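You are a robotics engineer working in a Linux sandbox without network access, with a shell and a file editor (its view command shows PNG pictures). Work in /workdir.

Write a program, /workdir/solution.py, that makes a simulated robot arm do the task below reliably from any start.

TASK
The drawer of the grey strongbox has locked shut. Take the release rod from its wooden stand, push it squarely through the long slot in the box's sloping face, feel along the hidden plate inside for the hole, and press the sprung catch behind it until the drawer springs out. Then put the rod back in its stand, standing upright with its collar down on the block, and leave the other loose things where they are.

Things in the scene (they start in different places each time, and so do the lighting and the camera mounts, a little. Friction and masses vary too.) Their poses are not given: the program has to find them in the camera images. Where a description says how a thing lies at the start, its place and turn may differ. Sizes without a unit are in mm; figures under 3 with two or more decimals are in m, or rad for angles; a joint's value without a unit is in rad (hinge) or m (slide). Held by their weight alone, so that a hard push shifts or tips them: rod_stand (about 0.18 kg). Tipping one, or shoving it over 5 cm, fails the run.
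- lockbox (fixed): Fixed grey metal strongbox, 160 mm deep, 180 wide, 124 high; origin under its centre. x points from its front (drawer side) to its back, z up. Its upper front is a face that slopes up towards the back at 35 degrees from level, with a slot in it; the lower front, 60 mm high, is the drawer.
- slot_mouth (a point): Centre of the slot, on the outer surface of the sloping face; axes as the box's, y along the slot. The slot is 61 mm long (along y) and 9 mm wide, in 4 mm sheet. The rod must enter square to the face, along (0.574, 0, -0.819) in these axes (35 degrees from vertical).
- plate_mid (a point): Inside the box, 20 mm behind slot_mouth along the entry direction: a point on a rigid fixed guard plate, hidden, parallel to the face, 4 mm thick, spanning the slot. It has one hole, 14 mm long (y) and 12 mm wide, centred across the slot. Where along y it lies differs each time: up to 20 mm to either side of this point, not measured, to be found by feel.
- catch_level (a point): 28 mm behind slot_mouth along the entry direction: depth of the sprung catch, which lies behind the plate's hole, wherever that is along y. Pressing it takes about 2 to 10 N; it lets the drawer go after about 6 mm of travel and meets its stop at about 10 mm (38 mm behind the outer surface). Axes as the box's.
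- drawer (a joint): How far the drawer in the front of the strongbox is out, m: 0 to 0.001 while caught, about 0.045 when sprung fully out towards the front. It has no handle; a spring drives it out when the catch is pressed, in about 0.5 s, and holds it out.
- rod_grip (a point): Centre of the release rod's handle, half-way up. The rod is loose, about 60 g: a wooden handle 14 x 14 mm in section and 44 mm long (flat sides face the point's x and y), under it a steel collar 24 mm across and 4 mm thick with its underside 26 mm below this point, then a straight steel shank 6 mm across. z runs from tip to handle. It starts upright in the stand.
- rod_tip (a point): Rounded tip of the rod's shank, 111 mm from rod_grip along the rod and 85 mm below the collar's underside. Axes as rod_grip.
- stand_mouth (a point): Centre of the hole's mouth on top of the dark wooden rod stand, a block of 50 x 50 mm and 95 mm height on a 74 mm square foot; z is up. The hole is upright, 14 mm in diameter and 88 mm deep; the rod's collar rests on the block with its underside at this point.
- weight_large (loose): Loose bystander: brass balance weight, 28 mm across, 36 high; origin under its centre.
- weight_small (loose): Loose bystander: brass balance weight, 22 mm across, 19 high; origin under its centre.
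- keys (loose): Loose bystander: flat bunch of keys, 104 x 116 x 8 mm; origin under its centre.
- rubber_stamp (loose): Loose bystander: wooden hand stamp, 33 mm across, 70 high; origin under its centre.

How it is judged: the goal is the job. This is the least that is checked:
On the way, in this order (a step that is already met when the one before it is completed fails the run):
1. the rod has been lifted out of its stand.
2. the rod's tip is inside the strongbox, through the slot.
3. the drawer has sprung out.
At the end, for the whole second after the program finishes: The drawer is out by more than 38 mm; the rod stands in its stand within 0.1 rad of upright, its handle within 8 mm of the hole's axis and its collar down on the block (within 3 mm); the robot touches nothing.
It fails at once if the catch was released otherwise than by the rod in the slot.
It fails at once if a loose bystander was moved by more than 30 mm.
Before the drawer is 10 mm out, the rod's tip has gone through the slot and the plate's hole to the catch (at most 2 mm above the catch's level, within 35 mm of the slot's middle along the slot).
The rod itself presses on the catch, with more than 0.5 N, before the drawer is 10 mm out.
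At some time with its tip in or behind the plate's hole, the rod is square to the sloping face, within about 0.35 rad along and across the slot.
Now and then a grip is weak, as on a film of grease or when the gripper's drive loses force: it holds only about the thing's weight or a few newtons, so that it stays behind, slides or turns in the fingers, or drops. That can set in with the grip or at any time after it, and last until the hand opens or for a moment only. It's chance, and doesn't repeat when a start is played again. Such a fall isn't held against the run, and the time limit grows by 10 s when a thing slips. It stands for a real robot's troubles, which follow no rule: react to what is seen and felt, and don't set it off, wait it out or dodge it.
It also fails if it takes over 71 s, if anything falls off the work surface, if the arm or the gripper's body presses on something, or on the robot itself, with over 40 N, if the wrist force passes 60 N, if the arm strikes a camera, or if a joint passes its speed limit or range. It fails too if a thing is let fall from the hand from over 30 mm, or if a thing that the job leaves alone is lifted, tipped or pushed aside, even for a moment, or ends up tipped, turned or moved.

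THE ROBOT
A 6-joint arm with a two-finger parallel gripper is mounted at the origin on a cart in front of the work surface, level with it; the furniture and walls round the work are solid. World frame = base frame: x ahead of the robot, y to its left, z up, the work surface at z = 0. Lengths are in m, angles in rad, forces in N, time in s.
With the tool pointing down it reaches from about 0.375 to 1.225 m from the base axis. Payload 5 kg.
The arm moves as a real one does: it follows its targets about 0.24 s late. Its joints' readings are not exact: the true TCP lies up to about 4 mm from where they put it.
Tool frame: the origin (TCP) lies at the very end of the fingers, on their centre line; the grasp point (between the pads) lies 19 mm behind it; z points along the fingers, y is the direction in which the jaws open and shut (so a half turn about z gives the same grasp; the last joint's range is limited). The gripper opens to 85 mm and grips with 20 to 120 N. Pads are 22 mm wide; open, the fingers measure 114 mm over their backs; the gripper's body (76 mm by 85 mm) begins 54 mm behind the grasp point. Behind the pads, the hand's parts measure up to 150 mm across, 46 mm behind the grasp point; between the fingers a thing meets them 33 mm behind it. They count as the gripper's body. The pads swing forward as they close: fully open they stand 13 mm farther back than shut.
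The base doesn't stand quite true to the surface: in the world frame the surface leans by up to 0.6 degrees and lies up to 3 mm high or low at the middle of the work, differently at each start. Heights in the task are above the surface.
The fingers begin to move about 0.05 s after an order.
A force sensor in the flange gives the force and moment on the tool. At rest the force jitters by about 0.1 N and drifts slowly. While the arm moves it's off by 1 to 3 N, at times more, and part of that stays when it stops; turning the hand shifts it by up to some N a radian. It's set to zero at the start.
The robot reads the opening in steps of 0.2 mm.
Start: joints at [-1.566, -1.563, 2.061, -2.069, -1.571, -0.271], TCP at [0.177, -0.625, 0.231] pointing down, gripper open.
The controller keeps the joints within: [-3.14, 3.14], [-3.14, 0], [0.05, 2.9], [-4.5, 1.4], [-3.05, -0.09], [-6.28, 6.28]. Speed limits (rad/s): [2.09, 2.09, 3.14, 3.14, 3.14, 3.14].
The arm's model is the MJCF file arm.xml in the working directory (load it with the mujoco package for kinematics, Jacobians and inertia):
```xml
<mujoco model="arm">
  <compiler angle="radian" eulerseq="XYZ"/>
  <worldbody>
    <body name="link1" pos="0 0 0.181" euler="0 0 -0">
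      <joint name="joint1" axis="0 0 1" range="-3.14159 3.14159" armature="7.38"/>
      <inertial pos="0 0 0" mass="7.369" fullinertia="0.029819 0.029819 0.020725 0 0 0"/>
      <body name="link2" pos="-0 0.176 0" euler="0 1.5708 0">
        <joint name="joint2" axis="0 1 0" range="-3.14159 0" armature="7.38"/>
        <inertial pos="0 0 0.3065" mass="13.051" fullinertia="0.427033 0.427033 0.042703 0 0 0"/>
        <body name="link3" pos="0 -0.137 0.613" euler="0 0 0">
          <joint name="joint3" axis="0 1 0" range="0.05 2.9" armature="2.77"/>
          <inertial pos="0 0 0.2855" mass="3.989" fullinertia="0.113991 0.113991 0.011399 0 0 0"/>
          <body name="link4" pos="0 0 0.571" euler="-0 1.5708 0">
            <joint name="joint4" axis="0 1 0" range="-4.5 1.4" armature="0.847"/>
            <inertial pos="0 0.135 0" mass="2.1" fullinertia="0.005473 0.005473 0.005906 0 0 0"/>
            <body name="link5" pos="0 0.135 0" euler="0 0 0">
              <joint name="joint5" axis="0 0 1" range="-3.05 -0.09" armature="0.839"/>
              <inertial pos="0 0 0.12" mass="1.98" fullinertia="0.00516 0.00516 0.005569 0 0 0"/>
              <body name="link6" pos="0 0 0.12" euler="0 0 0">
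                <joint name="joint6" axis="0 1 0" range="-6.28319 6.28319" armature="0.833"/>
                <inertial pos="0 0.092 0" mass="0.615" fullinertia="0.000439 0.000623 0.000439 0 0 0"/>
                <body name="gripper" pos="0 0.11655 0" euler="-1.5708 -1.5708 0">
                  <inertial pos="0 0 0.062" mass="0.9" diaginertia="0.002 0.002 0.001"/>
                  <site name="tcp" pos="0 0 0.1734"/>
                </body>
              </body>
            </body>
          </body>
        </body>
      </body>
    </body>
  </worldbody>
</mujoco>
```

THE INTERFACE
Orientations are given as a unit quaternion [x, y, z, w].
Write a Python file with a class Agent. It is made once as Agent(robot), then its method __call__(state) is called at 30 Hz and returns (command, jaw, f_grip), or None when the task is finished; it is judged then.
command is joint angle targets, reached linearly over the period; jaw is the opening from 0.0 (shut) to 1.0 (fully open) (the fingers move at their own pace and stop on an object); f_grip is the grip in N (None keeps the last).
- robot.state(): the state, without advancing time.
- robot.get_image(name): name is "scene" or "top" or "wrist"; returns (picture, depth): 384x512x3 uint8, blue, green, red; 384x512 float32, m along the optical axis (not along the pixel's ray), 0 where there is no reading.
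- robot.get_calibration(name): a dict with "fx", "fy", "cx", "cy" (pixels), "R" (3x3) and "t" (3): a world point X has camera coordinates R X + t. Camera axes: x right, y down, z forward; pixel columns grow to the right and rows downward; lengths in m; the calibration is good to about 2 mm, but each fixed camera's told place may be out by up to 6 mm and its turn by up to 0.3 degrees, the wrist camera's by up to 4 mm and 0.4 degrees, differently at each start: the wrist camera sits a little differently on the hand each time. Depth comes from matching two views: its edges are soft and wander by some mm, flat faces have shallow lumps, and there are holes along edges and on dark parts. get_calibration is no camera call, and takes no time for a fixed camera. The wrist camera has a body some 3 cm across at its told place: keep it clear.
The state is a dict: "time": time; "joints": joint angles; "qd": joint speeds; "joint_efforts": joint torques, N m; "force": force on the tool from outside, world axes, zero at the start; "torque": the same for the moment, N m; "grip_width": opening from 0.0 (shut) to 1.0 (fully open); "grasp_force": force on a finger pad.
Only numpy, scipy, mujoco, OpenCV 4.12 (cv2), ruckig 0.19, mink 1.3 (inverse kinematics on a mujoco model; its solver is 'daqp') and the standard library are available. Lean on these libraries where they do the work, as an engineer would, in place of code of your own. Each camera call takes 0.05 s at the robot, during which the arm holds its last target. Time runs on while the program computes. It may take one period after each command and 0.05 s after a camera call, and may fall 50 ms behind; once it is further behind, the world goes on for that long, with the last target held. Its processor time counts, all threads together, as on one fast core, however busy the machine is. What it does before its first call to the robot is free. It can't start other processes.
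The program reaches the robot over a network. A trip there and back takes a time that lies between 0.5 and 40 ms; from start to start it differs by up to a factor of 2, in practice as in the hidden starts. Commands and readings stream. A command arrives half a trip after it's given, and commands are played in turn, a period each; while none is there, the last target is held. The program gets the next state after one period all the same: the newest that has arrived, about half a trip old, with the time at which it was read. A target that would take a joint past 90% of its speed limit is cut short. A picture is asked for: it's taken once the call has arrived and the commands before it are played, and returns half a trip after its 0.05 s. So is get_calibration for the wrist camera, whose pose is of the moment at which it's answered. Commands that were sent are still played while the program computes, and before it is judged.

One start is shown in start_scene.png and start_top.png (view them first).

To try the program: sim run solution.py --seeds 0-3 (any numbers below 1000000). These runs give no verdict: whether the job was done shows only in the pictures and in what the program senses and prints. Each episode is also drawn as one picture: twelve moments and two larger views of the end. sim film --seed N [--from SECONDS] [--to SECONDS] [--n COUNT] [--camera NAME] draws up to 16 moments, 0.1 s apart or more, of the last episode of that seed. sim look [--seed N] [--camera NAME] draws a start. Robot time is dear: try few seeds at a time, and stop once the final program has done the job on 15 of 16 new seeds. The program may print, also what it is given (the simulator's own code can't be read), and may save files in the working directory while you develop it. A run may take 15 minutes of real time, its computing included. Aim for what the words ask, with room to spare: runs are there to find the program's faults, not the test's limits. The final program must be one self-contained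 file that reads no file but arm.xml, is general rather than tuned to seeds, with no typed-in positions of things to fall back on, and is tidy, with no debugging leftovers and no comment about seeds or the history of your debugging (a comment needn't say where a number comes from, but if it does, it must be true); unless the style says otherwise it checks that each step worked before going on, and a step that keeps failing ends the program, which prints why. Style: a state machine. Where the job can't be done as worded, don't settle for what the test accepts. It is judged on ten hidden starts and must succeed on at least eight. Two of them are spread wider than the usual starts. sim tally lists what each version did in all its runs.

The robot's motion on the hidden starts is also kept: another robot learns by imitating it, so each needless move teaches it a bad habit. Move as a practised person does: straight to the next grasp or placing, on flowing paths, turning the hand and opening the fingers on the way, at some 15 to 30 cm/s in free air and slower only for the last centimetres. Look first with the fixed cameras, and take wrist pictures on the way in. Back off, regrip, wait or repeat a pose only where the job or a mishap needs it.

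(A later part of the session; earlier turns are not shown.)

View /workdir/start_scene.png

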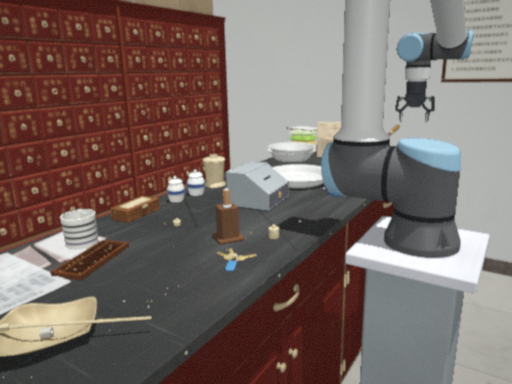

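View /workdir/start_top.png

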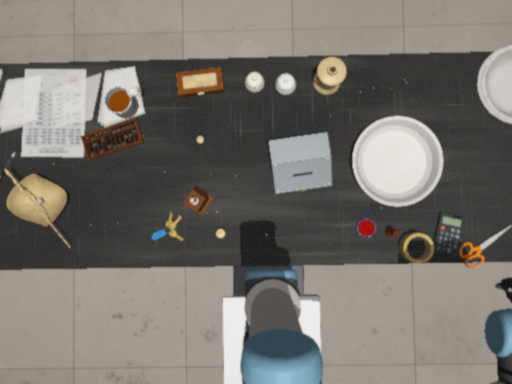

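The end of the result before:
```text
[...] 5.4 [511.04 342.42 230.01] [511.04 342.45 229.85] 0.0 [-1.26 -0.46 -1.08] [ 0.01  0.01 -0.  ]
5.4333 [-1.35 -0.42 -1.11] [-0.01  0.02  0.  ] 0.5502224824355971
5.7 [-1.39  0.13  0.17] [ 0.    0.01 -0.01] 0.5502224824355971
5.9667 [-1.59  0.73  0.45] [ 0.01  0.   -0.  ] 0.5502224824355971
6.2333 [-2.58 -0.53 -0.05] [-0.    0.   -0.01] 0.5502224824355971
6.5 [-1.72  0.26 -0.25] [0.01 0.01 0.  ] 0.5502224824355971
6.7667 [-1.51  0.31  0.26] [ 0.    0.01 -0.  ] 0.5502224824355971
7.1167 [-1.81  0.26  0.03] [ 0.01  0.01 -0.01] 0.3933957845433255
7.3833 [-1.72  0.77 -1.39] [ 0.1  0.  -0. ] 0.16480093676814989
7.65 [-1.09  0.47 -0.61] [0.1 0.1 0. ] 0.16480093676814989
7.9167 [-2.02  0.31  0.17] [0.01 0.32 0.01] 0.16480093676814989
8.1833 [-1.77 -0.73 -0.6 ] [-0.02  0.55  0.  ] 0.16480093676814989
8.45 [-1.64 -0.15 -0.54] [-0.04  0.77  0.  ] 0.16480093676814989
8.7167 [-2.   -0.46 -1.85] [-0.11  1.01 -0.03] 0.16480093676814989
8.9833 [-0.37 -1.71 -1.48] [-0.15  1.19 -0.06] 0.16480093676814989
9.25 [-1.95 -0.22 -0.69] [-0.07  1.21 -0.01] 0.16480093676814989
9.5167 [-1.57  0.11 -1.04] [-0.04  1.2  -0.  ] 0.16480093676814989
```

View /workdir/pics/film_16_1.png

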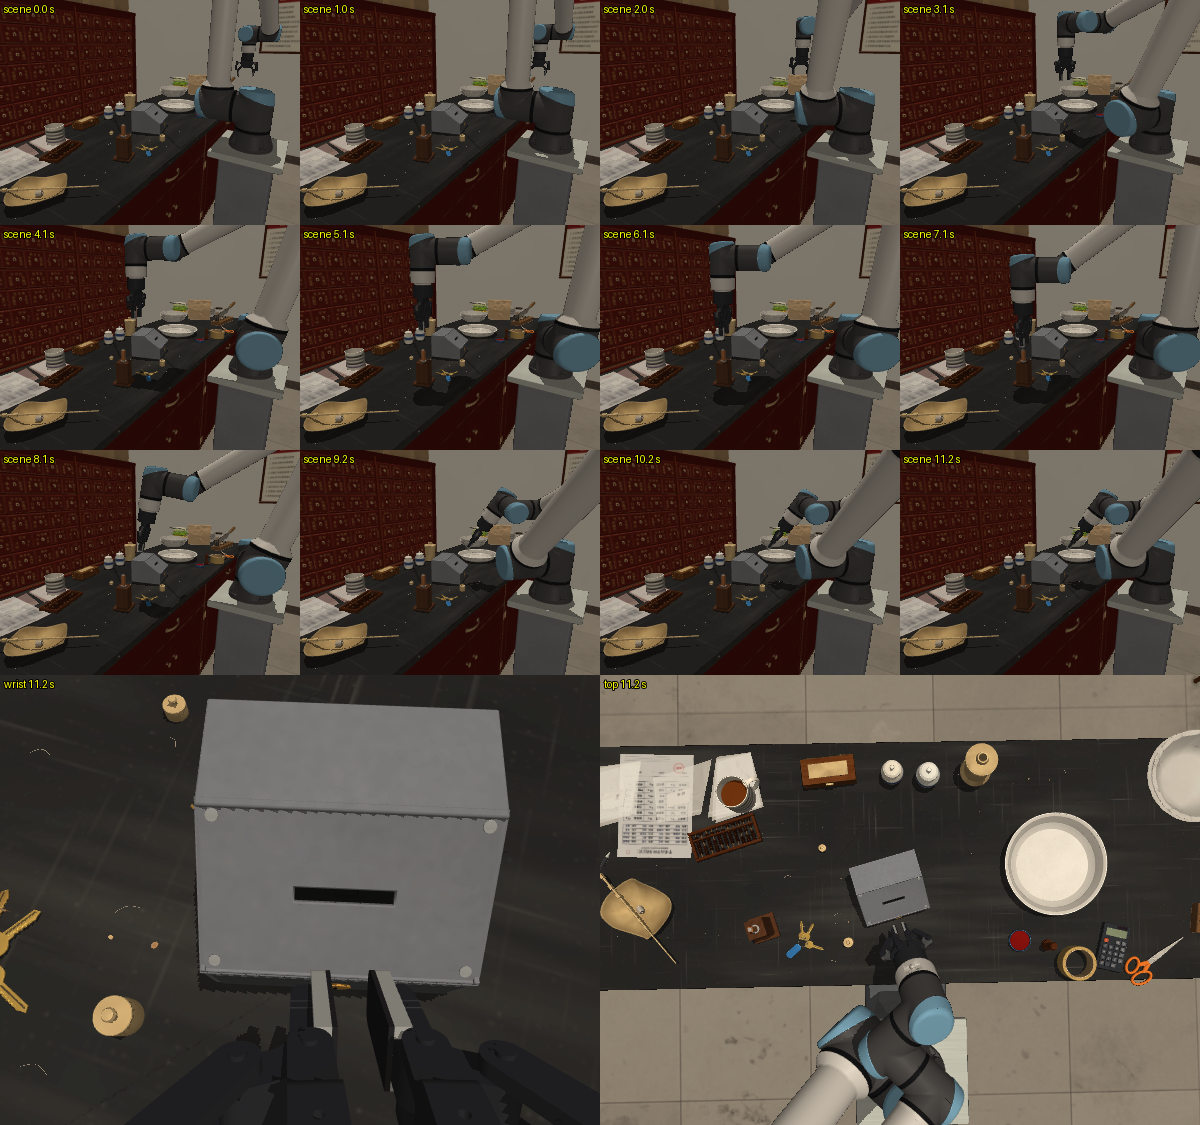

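```bash
cd /workdir; cat > vis.py <<'E'

class View:
    def __init__(self, picture, depth, lens, position, rotation):
        self.colour, self.depth, self.lens = picture.astype(np.float32), depth, lens
        self.position, self.rotation = position, rotation
        rows, columns = np.indices(depth.shape, np.float32)
        rays = np.dstack([(columns - lens["cx"]) / lens["fx"], (rows - lens["cy"]) / lens["fy"], np.ones_like(rows)])
        valid = depth > 0
        self.points = (rays * depth[..., None])[valid] @ rotation.T + position
        self.colours = self.colour[valid]

    def pixels(self, points):
        local = (points - self.position) @ self.rotation
        return local[..., :2] / local[..., 2:] * [self.lens["fx"], self.lens["fy"]] + [self.lens["cx"], self.lens["cy"]]

    def sample(self, points):
        return cv2.remap(self.colour, self.pixels(points).astype(np.float32), None, cv2.INTER_LINEAR, borderMode=cv2.BORDER_REPLICATE)

def is_wood(c):
    return c[...,2] > 1.3*c[...,0]+3

def circle(radius, z, n=24):
    a = np.linspace(0, 2*np.pi, n, endpoint=False)
    normals = np.c_[np.cos(a), np.sin(a), 0*a]
    return np.hstack([radius*normals + z*UP, normals])

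def rectangle(a, b, z, n=7):
    s = np.linspace(-.8, .8, n)
    return np.array([[k*a, t*b, z, k, 0, 0] for k in (-1,1) for t in s] + [[t*a, k*b, z, 0, k, 0] for k in (-1,1) for t in s])

GRID = np.mgrid[-3:4,-3:4,-3:4].reshape(3,-1).T/3
def fit_outline(view, outline, position, rotation, reach, swing):
    while True:
        shifts = GRID*[reach,reach,0] @ rotation.T + position
        turns = rotation @ rot(GRID*[0,0,swing])
        gap = max(reach/3, 0.0004)
        inner, outer = (view.sample((outline[:,:3]+k*gap*outline[:,3:]) @ turns.transpose(0,2,1) + shifts[:,None]) for k in (-1,1))
        c = np.abs(inner-outer).sum(-1)
        score = (c/(c+100)).mean(1)
        best = score.argmax()
        position, rotation = shifts[best], turns[best]
        if reach < 0.0006:
            return position, rotation, score[best]
        reach, swing = reach/3, swing/3

def pads(view, hand, opening):
    T=(view.points-hand[0])@hand[1]
    m=(np.abs(T-[.011,0,-.02])<[.008,.07,.012]).all(1)&(abs(abs(T[:,1])-opening/2-.004)<.008)
    g=view.colours[m].mean(1);T=T[m]
    o=[]
    for s in (1,-1):
        k=T[:,1]*s>0; k&=g>.8*np.percentile(g[k],90); o.append(np.median(T[k],0))
    return (np.mean(o,0)-[.011,0,0])*[1,1,0]

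def find_stand(view, guess):
    P=view.points; P=P[(np.abs(P-guess)<[.05,.05,.015]).all(1)&is_wood(view.colours)]
    z=np.median(P[:,2]); P=P[abs(P[:,2]-z)<.002]; z=np.median(P[:,2])
    c,size,a=cv2.minAreaRect(P[:,:2].astype('f4'))
    return fit_outline(view,rectangle(.025,.025,0,10),np.r_[c,z],rot(UP*np.radians(a)),.004,.12)
ROD_TOP=np.vstack([circle(.012,.004),circle(.0055,.049),rectangle(.007,.007,.004),rectangle(.007,.007,.048)])
def find_rod(view,mouth):
    p,R,s=fit_outline(view,ROD_TOP[:48],mouth,np.eye(3),.005,0)
    return fit_outline(view,ROD_TOP,p,np.eye(3),.001,np.pi/4.6)

def find_slot(view, guess, R):
    L=(view.points-guess)@R
    m=(np.abs(L)<[.035,.07,.02]).all(1);L=L[m];g=view.colours[m].mean(1)
    k=np.abs(L[:,2]-np.median(L[:,2]))<.006
    for _ in range(2):
        A=np.c_[L[:,:2],np.ones(len(L))];pl=np.linalg.lstsq(A[k],L[k,2],rcond=None)[0];k=abs(A@pl-L[:,2])<.002
    R2=R@rot([pl[1],-pl[0],0]);o=guess+R[:,2]*pl[2]
    G=np.mgrid[-60:61,-120:121,0:1].reshape(3,121,241).transpose(1,2,0)*.0005
    flat=view.sample(G@R2.T+o).mean(2)
    b=cv2.blur(flat,(121,19));j=np.unravel_index(b.argmin(),b.shape)
    return fit_outline(view,rectangle(.0045,.0305,0,12),o+R2@G[j],R2,.003,.12),flat
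E
cat base.py vis.py > lib.py; cat > v4.py <<'E'
import pickle,time
from lib import *
np.set_printoptions(precision=2,suppress=True,linewidth=170)
K=Kinematics()
def draw(v,items,c,S=4,h=60):
    im=cv2.resize(v.colour.astype('u1'),None,fx=S,fy=S,interpolation=cv2.INTER_CUBIC)
    for o,p,R in items:
        for u in v.pixels(o[:,:3]@R.T+p): cv2.circle(im,tuple(np.round((u+.5)*S-.5).astype(int)),1,(0,255,0),-1)
    return cv2.getRectSubPix(im,(2*h*S,2*h*S),tuple(v.pixels(c)*S))
yawof=lambda R:np.degrees(np.arctan2(R[1,0],R[0,0]))
if __name__=='__main__':
  rows=[]
  for k in '04864 04141 05275 04306'.split():
    log,p=pickle.load(open(f'data/p_0.{k}.pkl','rb'));row=[]
    print('q',log[-1][1])
    for i in (2,3,4,5):
        im,d,c,a,b,e=p[i];t0=time.time()
        c0=p[1][2];p0,R0=K.forward(p[1][3]['joints']);Rc=R0.T@c0['R'].T;pc=R0.T@(-c0['R'].T@c0['t']-p0)
        pp,R=K.forward(b['joints']+(a['joints']-b['joints'])*.05/(b['time']-a['time']))
        v=View(im,d,c,pp+R@pc,R@Rc)
        if i<5:
            s=find_stand(v,p[0][2]+UP*.097);r=find_rod(v,s[0])
            print(i,s[0]*1e3,yawof(s[1]).round(1),s[2].round(2),r[0]*1e3,yawof(r[1]).round(1),r[2].round(2),pads(v,(pp,R),.0468)*1e3,time.time()-t0)
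            if i!=3:row.append(draw(v,[(rectangle(.025,.025,0),*s[:2]),(ROD_TOP,*r[:2])],s[0]+UP*.01))
        else:
            s,flat=find_slot(v,p[0][0]+rot(UP*p[0][1])@[-.035,0,.092],hand_rotation(p[0][1],SLOPE))
            print((s[0]-p[0][0])@rot(UP*p[0][1])*1e3,Rotation.from_matrix(s[1]).as_euler('ZYX',degrees=True),s[2],time.time()-t0)
            row.append(draw(v,[(rectangle(.0045,.0305,0),*s[:2])],s[0]))
    rows.append(np.hstack(row))
  cv2.imwrite('a.png',np.vstack(rows))
  for x in (.55,.52,.5,.48,.46,.44):
    for yaw in (-.4,0,.4):
        R=hand_rotation(yaw,SLOPE);q=log[-1][1]
        t=np.r_[x,0,0]+rot(UP*yaw)@[-.035,0,.092]-R[:,2]*.115
        for _ in range(20):q=K.inverse(t,R,q)
        print(x,yaw,q,(K.forward(q)[0]-t)*1e3)
E
python v4.py
```

View /workdir/a.png

```text
q [-0.62 -1.8   2.63 -2.99 -1.4  -0.25]
2 [579.47 334.46  99.98] 22.0 0.42 [579.27 334.12  99.98] 30.4 0.35 [-1.34  1.02 -0.  ] 0.05716824531555176
3 [579.23 334.96  99.96] 21.8 0.31 [578.91 334.53  99.96] 34.8 0.32 [-1.37  0.96 -0.  ] 0.039081573486328125
4 [579.   334.7  100.05] 21.7 0.25 [578.75 334.41 100.05] 39.1 0.29 [-1.29  0.93 -0.  ] 0.034818410873413086
[-37.78  -3.67  94.22] [ -17.07  -35.02 -179.35] 0.5928015 0.02762579917907715
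q [-0.79 -2.36  2.77 -2.28 -1.03 -1.02]
2 [422.24 415.61  95.44] 17.2 0.32 [422.13 415.42  95.44] 8.7 0.32 [-0.76 -3.04 -0.  ] 0.03607773780822754
3 [421.58 415.78  95.62] 17.1 0.32 [421.58 415.63  95.62] 4.3 0.4 [-0.81 -3.   -0.  ] 0.036179542541503906
4 [421.54 415.75  95.65] 17.4 0.31 [421.43 415.45  95.65] 4.3 0.35 [-0.81 -2.96 -0.  ] 0.03631758689880371
[-35.48  -6.38  92.51] [  15.21  -34.45 -179.93] 0.5723336 0.021318912506103516
q [-0.61 -1.82  2.64 -2.97 -1.37 -0.3 ]
2 [558.48 319.15  95.35] 4.9 0.4 [558.07 319.59  95.35] 4.3 0.37 [-2.26  0.18 -0.  ] 0.03616690635681152
3 [558.71 316.87  96.13] 3.6 0.37 [558.3  316.9   96.13] 4.3 0.39 [-2.23  0.3  -0.  ] 0.03521990776062012
4 [558.56 317.49  96.02] 4.2 0.42 [558.08 317.15  96.02] -4.3 0.36 [-2.3   0.27 -0.  ] 0.0345306396484375
[-41.77  -2.89  89.66] [ -14.31  -35.16 -179.87] 0.6106368 0.02112889289855957
q [-0.89 -2.25  2.76 -2.49 -1.1  -0.82]
2 [513.65 350.33  96.33] 82.7 0.46 [513.47 349.99  96.33] 4.3 0.34 [ 1.35 -0.19 -0.  ] 0.03542160987854004
3 [513.51 351.22  96.36] 82.4 0.32 [512.77 350.85  96.36] 8.7 0.34 [ 1.19 -0.2  -0.  ] 0.0342099666595459
4 [513.3  351.2   96.05] 82.0 0.3 [512.75 350.83  96.05] 8.7 0.33 [ 1.29 -0.25 -0.  ] 0.03652811050415039
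[-33.93   3.61  93.08] [   2.62  -35.5  -179.87] 0.6017978 0.02200484275817871
0.55 -0.4 [-0.24 -1.99  2.73 -2.92 -1.66  0.13] [ 0.  0. -0.]
0.55 0 [-0.66 -2.2   2.78 -2.65 -1.21 -0.57] [-0. -0.  0.]
0.55 0.4 [-0.9  -2.16  2.69 -2.28 -0.98 -1.25] [ 0. -0.  0.]
0.52 -0.4 [-0.27 -2.1   2.77 -2.85 -1.64  0.1 ] [ 0. -0.  0.]
0.52 0 [-0.76 -2.38  2.8  -2.46 -1.16 -0.66] [ 0. -0.  0.]
0.52 0.4 [-1.   -2.29  2.71 -2.11 -0.97 -1.36] [-0. -0.  0.]
0.5 -0.4 [-0.3  -2.19  2.8  -2.78 -1.63  0.08] [-0.  0.  0.]
0.5 0 [-0.84 -2.53  2.81 -2.29 -1.13 -0.74] [-0. -0. -0.]
0.5 0.4 [-1.08 -2.39  2.72 -1.96 -0.96 -1.46] [-0.  0.  0.]
0.48 -0.4 [-0.33 -2.29  2.82 -2.71 -1.61  0.06] [0. 0. 0.]
0.48 0 [-0.96 -2.71  2.81 -2.06 -1.08 -0.86] [-0.  0.  0.]
0.48 0.4 [-1.17 -2.49  2.72 -1.8  -0.96 -1.57] [0. 0. 0.]
0.46 -0.4 [-0.37 -2.41  2.84 -2.61 -1.59  0.03] [-0.  0.  0.]
0.46 0 [-1.13 -2.92  2.79 -1.73 -1.03 -1.04] [-0.  0. -0.]
0.46 0.4 [-1.27 -2.6   2.71 -1.61 -0.96 -1.7 ] [ 0. -0.  0.]
0.44 -0.4 [-0.42 -2.55  2.85 -2.48 -1.56 -0.02] [0. 0. 0.]
0.44 0 [-1.41 -3.14  2.73 -1.27 -0.97 -1.38] [ 2.16 -0.06  0.18]
0.44 0.4 [-1.41 -2.7   2.7  -1.41 -0.98 -1.85] [ 0.  0. -0.]
```

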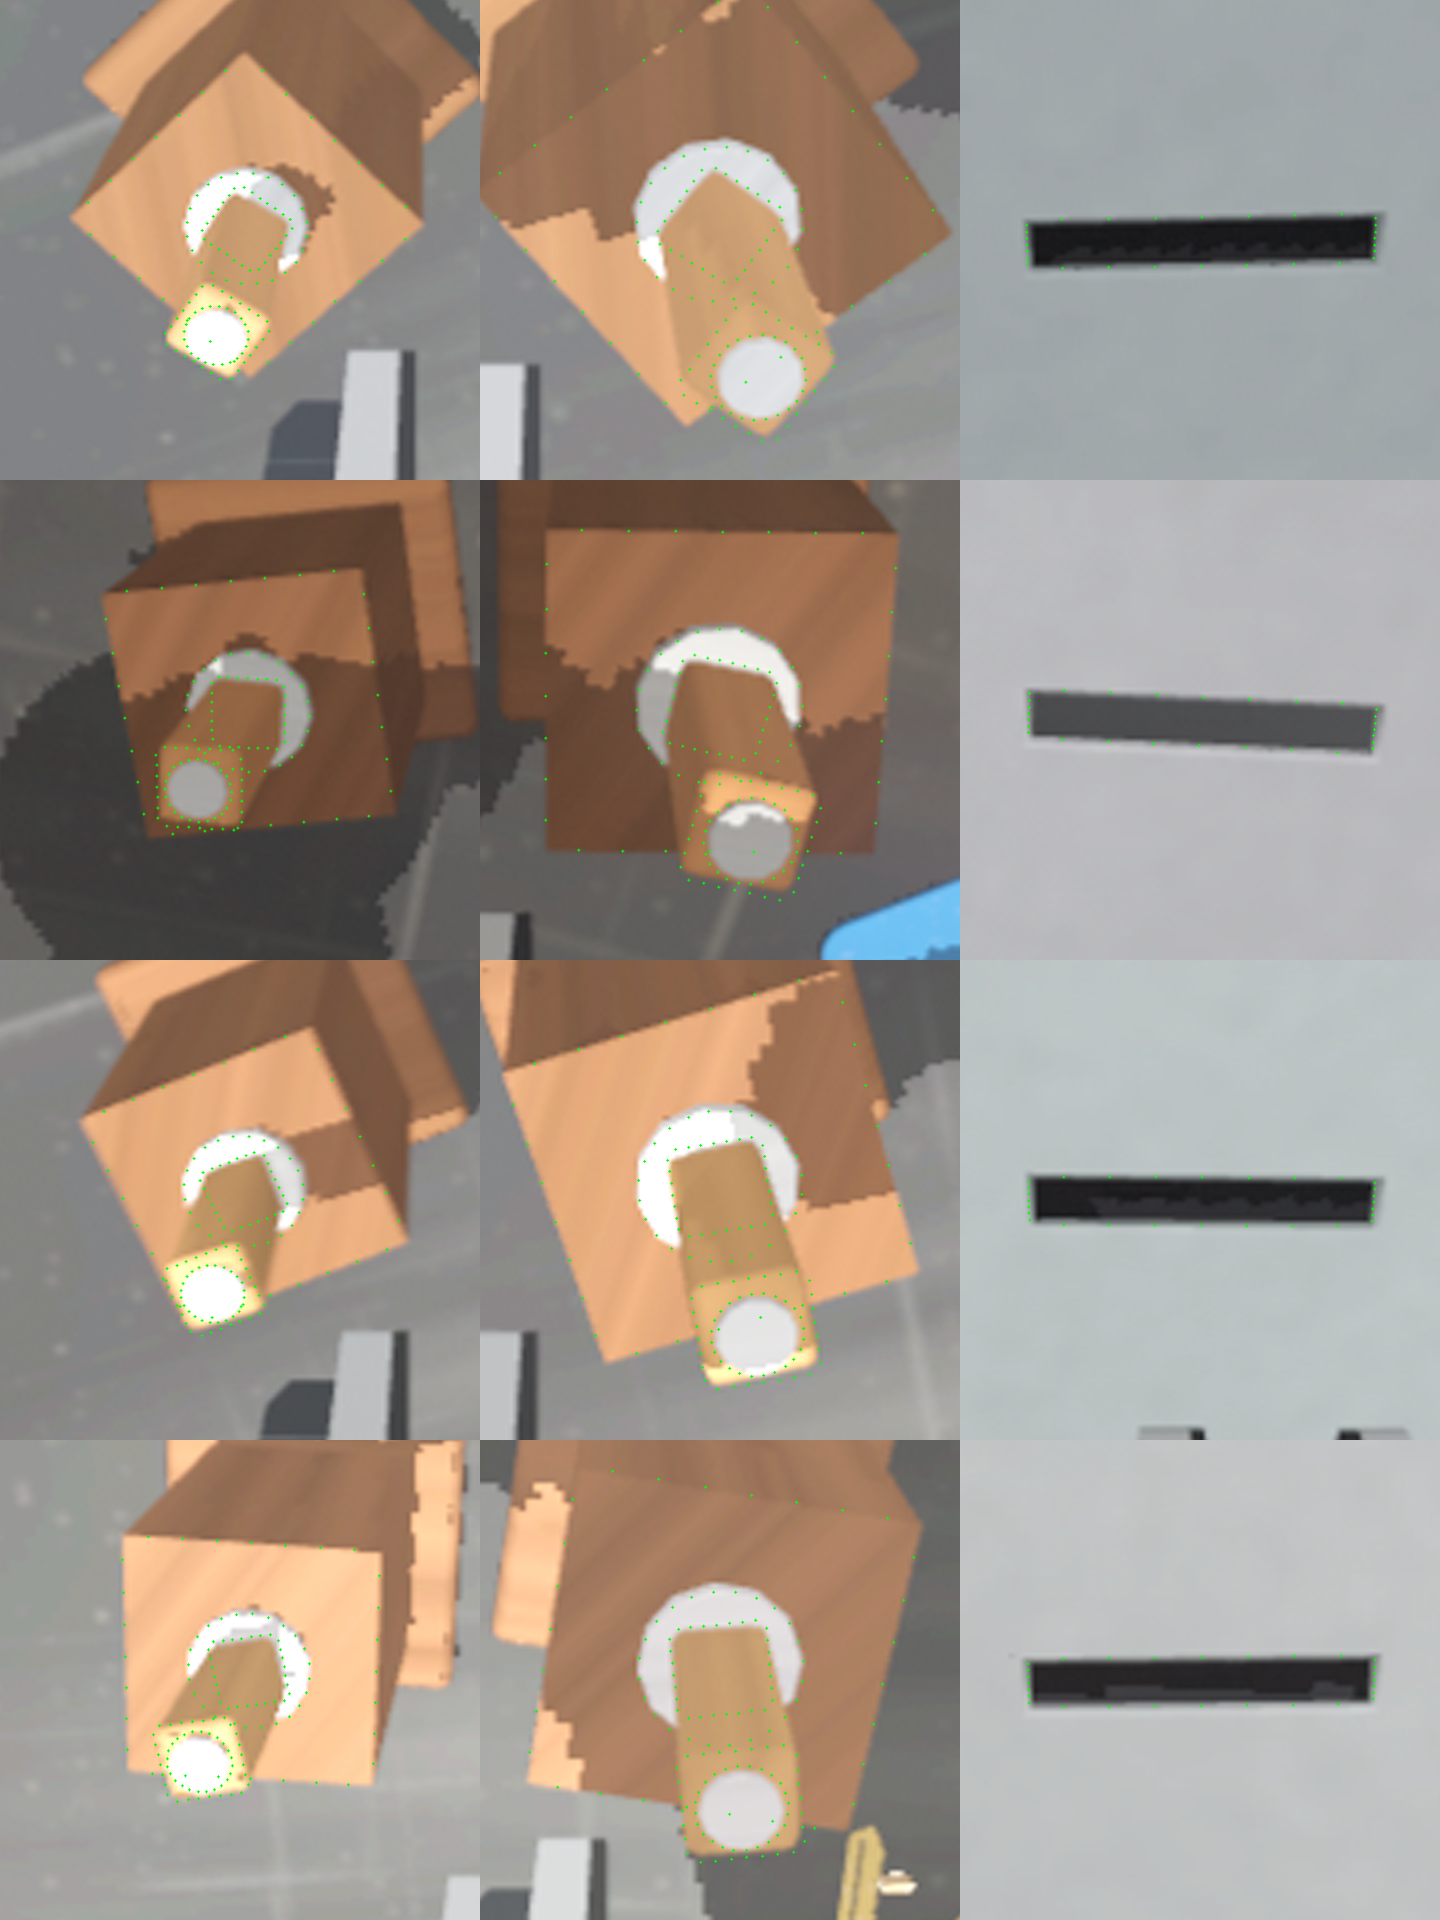

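```bash
cd /workdir; sed -i 's/circle(.0055,.049)/circle(.005,.0485)/; s/return fit_outline(view,rectangle(.0045,.0305,0,12),/S=rectangle(.0045,.0305,0,12);S[:12,2]=.004\n    return fit_outline(view,S,/' vis.py; cat base.py vis.py > lib.py; cp lib.py probe2.py; cat >> probe2.py <<'E'
import pickle
class Agent:
    def __init__(s,robot):
        s.k=Kinematics(); s.r=robot; s.st=robot.state(); s.q=s.st['joints']; s.path=Path(*s.k.forward(s.q)); s.g=s.run(); s.jaw=1; s.log=[];s.pics=[];s.tag=''
    def __call__(s,st):
        s.st=st; s.hand=s.k.forward(st['joints'])
        try: next(s.g)
        except StopIteration:
            pickle.dump((s.log,s.pics),open('data/q_%s.pkl'%s.key,'wb'));return None
        s.q=s.k.inverse(*s.path.advance(),s.q); s.log.append((st,s.q,s.tag))
        return s.q,s.jaw,60
    def wait(s,left=0,extra=0):
        while s.path.time_left>left: yield
        for _ in range(int(extra*30)): yield
    def pic(s):
        a=s.r.state();im=s.r.get_image('wrist');b=s.r.state()
        p,R=s.h=s.k.forward(b['joints']+(a['joints']-b['joints'])*.05/(b['time']-a['time']))
        s.pics.append((*im,s.c,p+R@s.pc,R@s.Rc,p,R,b))
        return View(*s.pics[-1][:5])
    def run(s):
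        c=s.r.get_calibration('top'); s.key='%.5f'%abs(c['t'][0])
        box,yaw,stand=survey(*s.r.get_image('top'),c)
        s.c=c0=s.r.get_calibration('wrist');p0,R0=s.hand;s.Rc=R0.T@c0['R'].T;s.pc=R0.T@(-c0['R'].T@c0['t']-p0)
        s.path.add(stand+UP*.18,hand_rotation(yaw),.3,(.15,0,.06)); s.jaw=.55
        yield from s.wait(0,.3); v=s.pic(); s.pc=s.pc-pads(v,s.h,.0468); v=s.pic()
        m=find_stand(v,stand+UP*.097)[0];p,R,_=find_rod(v,m)
        g=hand_rotation(yaw+(np.arctan2(R[1,0],R[0,0])-yaw+np.pi/4)%(np.pi/2)-np.pi/4)
        s.path.add(p+UP*.06,g,.3); yield from s.wait(.3)
        s.path.add(p+UP*.009,g,.15); yield from s.wait(0,.4)
        s.tag='close';s.jaw=0; yield from s.wait(0,.8); s.pic()
        s.tag='lift';s.path.add(p+UP*.12,g,.2); yield from s.wait(0,.3); s.pic();s.tag=''
        R=hand_rotation(yaw,SLOPE);L=.094
        slot=box+rot(UP*yaw)@[-.037,0,.092]
        s.path.add(slot-R[:,2]*(L+.025),R,.3,(0,0,.04))
        yield from s.wait(1); s.pic()
        yield from s.wait(0,.6); v=s.pic()
        slot,R,_=find_slot(v,slot,R)[0]
        s.pics.append((slot,R))
        s.path.add(slot+R@[0,-.017,-L-.005],R,.2); yield from s.wait(0,.6); s.pic()
        f0=s.st['force'];s.tag='in';z=-.005
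        F=lambda:(s.st['force']-f0)@R
        while np.linalg.norm(F())<2.5 and z<.026:
            z+=(.02 if z<.015 else .005)*DT; s.path.hold(slot+R@[0,-.017,z-L],R); yield
        z=((s.hand[0]-slot)@R)[2]+L
        for dz in (0,.0005,.001,0):
            s.path.hold(slot+R@[0,-.017,z+dz-L],R); yield from s.wait(0,.6)
        s.pic();y=-.017;s.tag='slide'
        while y<.022 and abs(F()[1])<6:
            y+=.012*DT; z+=np.clip((4+F()[2])*.0003,-.003,.003)*DT; s.path.hold(slot+R@[0,y,z-L],R); yield
E
sim run probe2.py --seeds 0-2
cat > v5.py <<'E'
import pickle,time
from lib import *
np.set_printoptions(precision=2,suppress=True,linewidth=170)
K=Kinematics();rows=[]
def dm(d):
    h=cv2.applyColorMap(np.clip((d-.1)/.25*255,0,255).astype('u1'),cv2.COLORMAP_TURBO);h[d==0]=0;return h
for k in '04864 04141 05275'.split():
    log,p=pickle.load(open(f'data/q_0.{k}.pkl','rb'));slot,R=p.pop(6)
    cr=lambda x:cv2.resize(x[140:360,240:390],None,fx=2,fy=2,interpolation=0)
    rows.append(np.hstack([cr(x[0]) for x in p[2:]]))
    for n,(st,q,tag) in enumerate(log):
        if tag and n%3==0 and (tag in('in','slide') or k=='04864'):print(tag,st['time'],(K.forward(q)[0]-slot)@R*1e3+[0,0,94],(K.forward(st['joints'])[0]-slot)@R*1e3+[0,0,94],st['force']@R,st['torque']@R,round(st['grip_width']*85,1),round(st['grasp_force'],1))
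rows.append(np.hstack([cr(dm(x[1])) for x in p[2:]]))
cv2.imwrite('a.png',np.vstack(rows))
E
python v5.py
```

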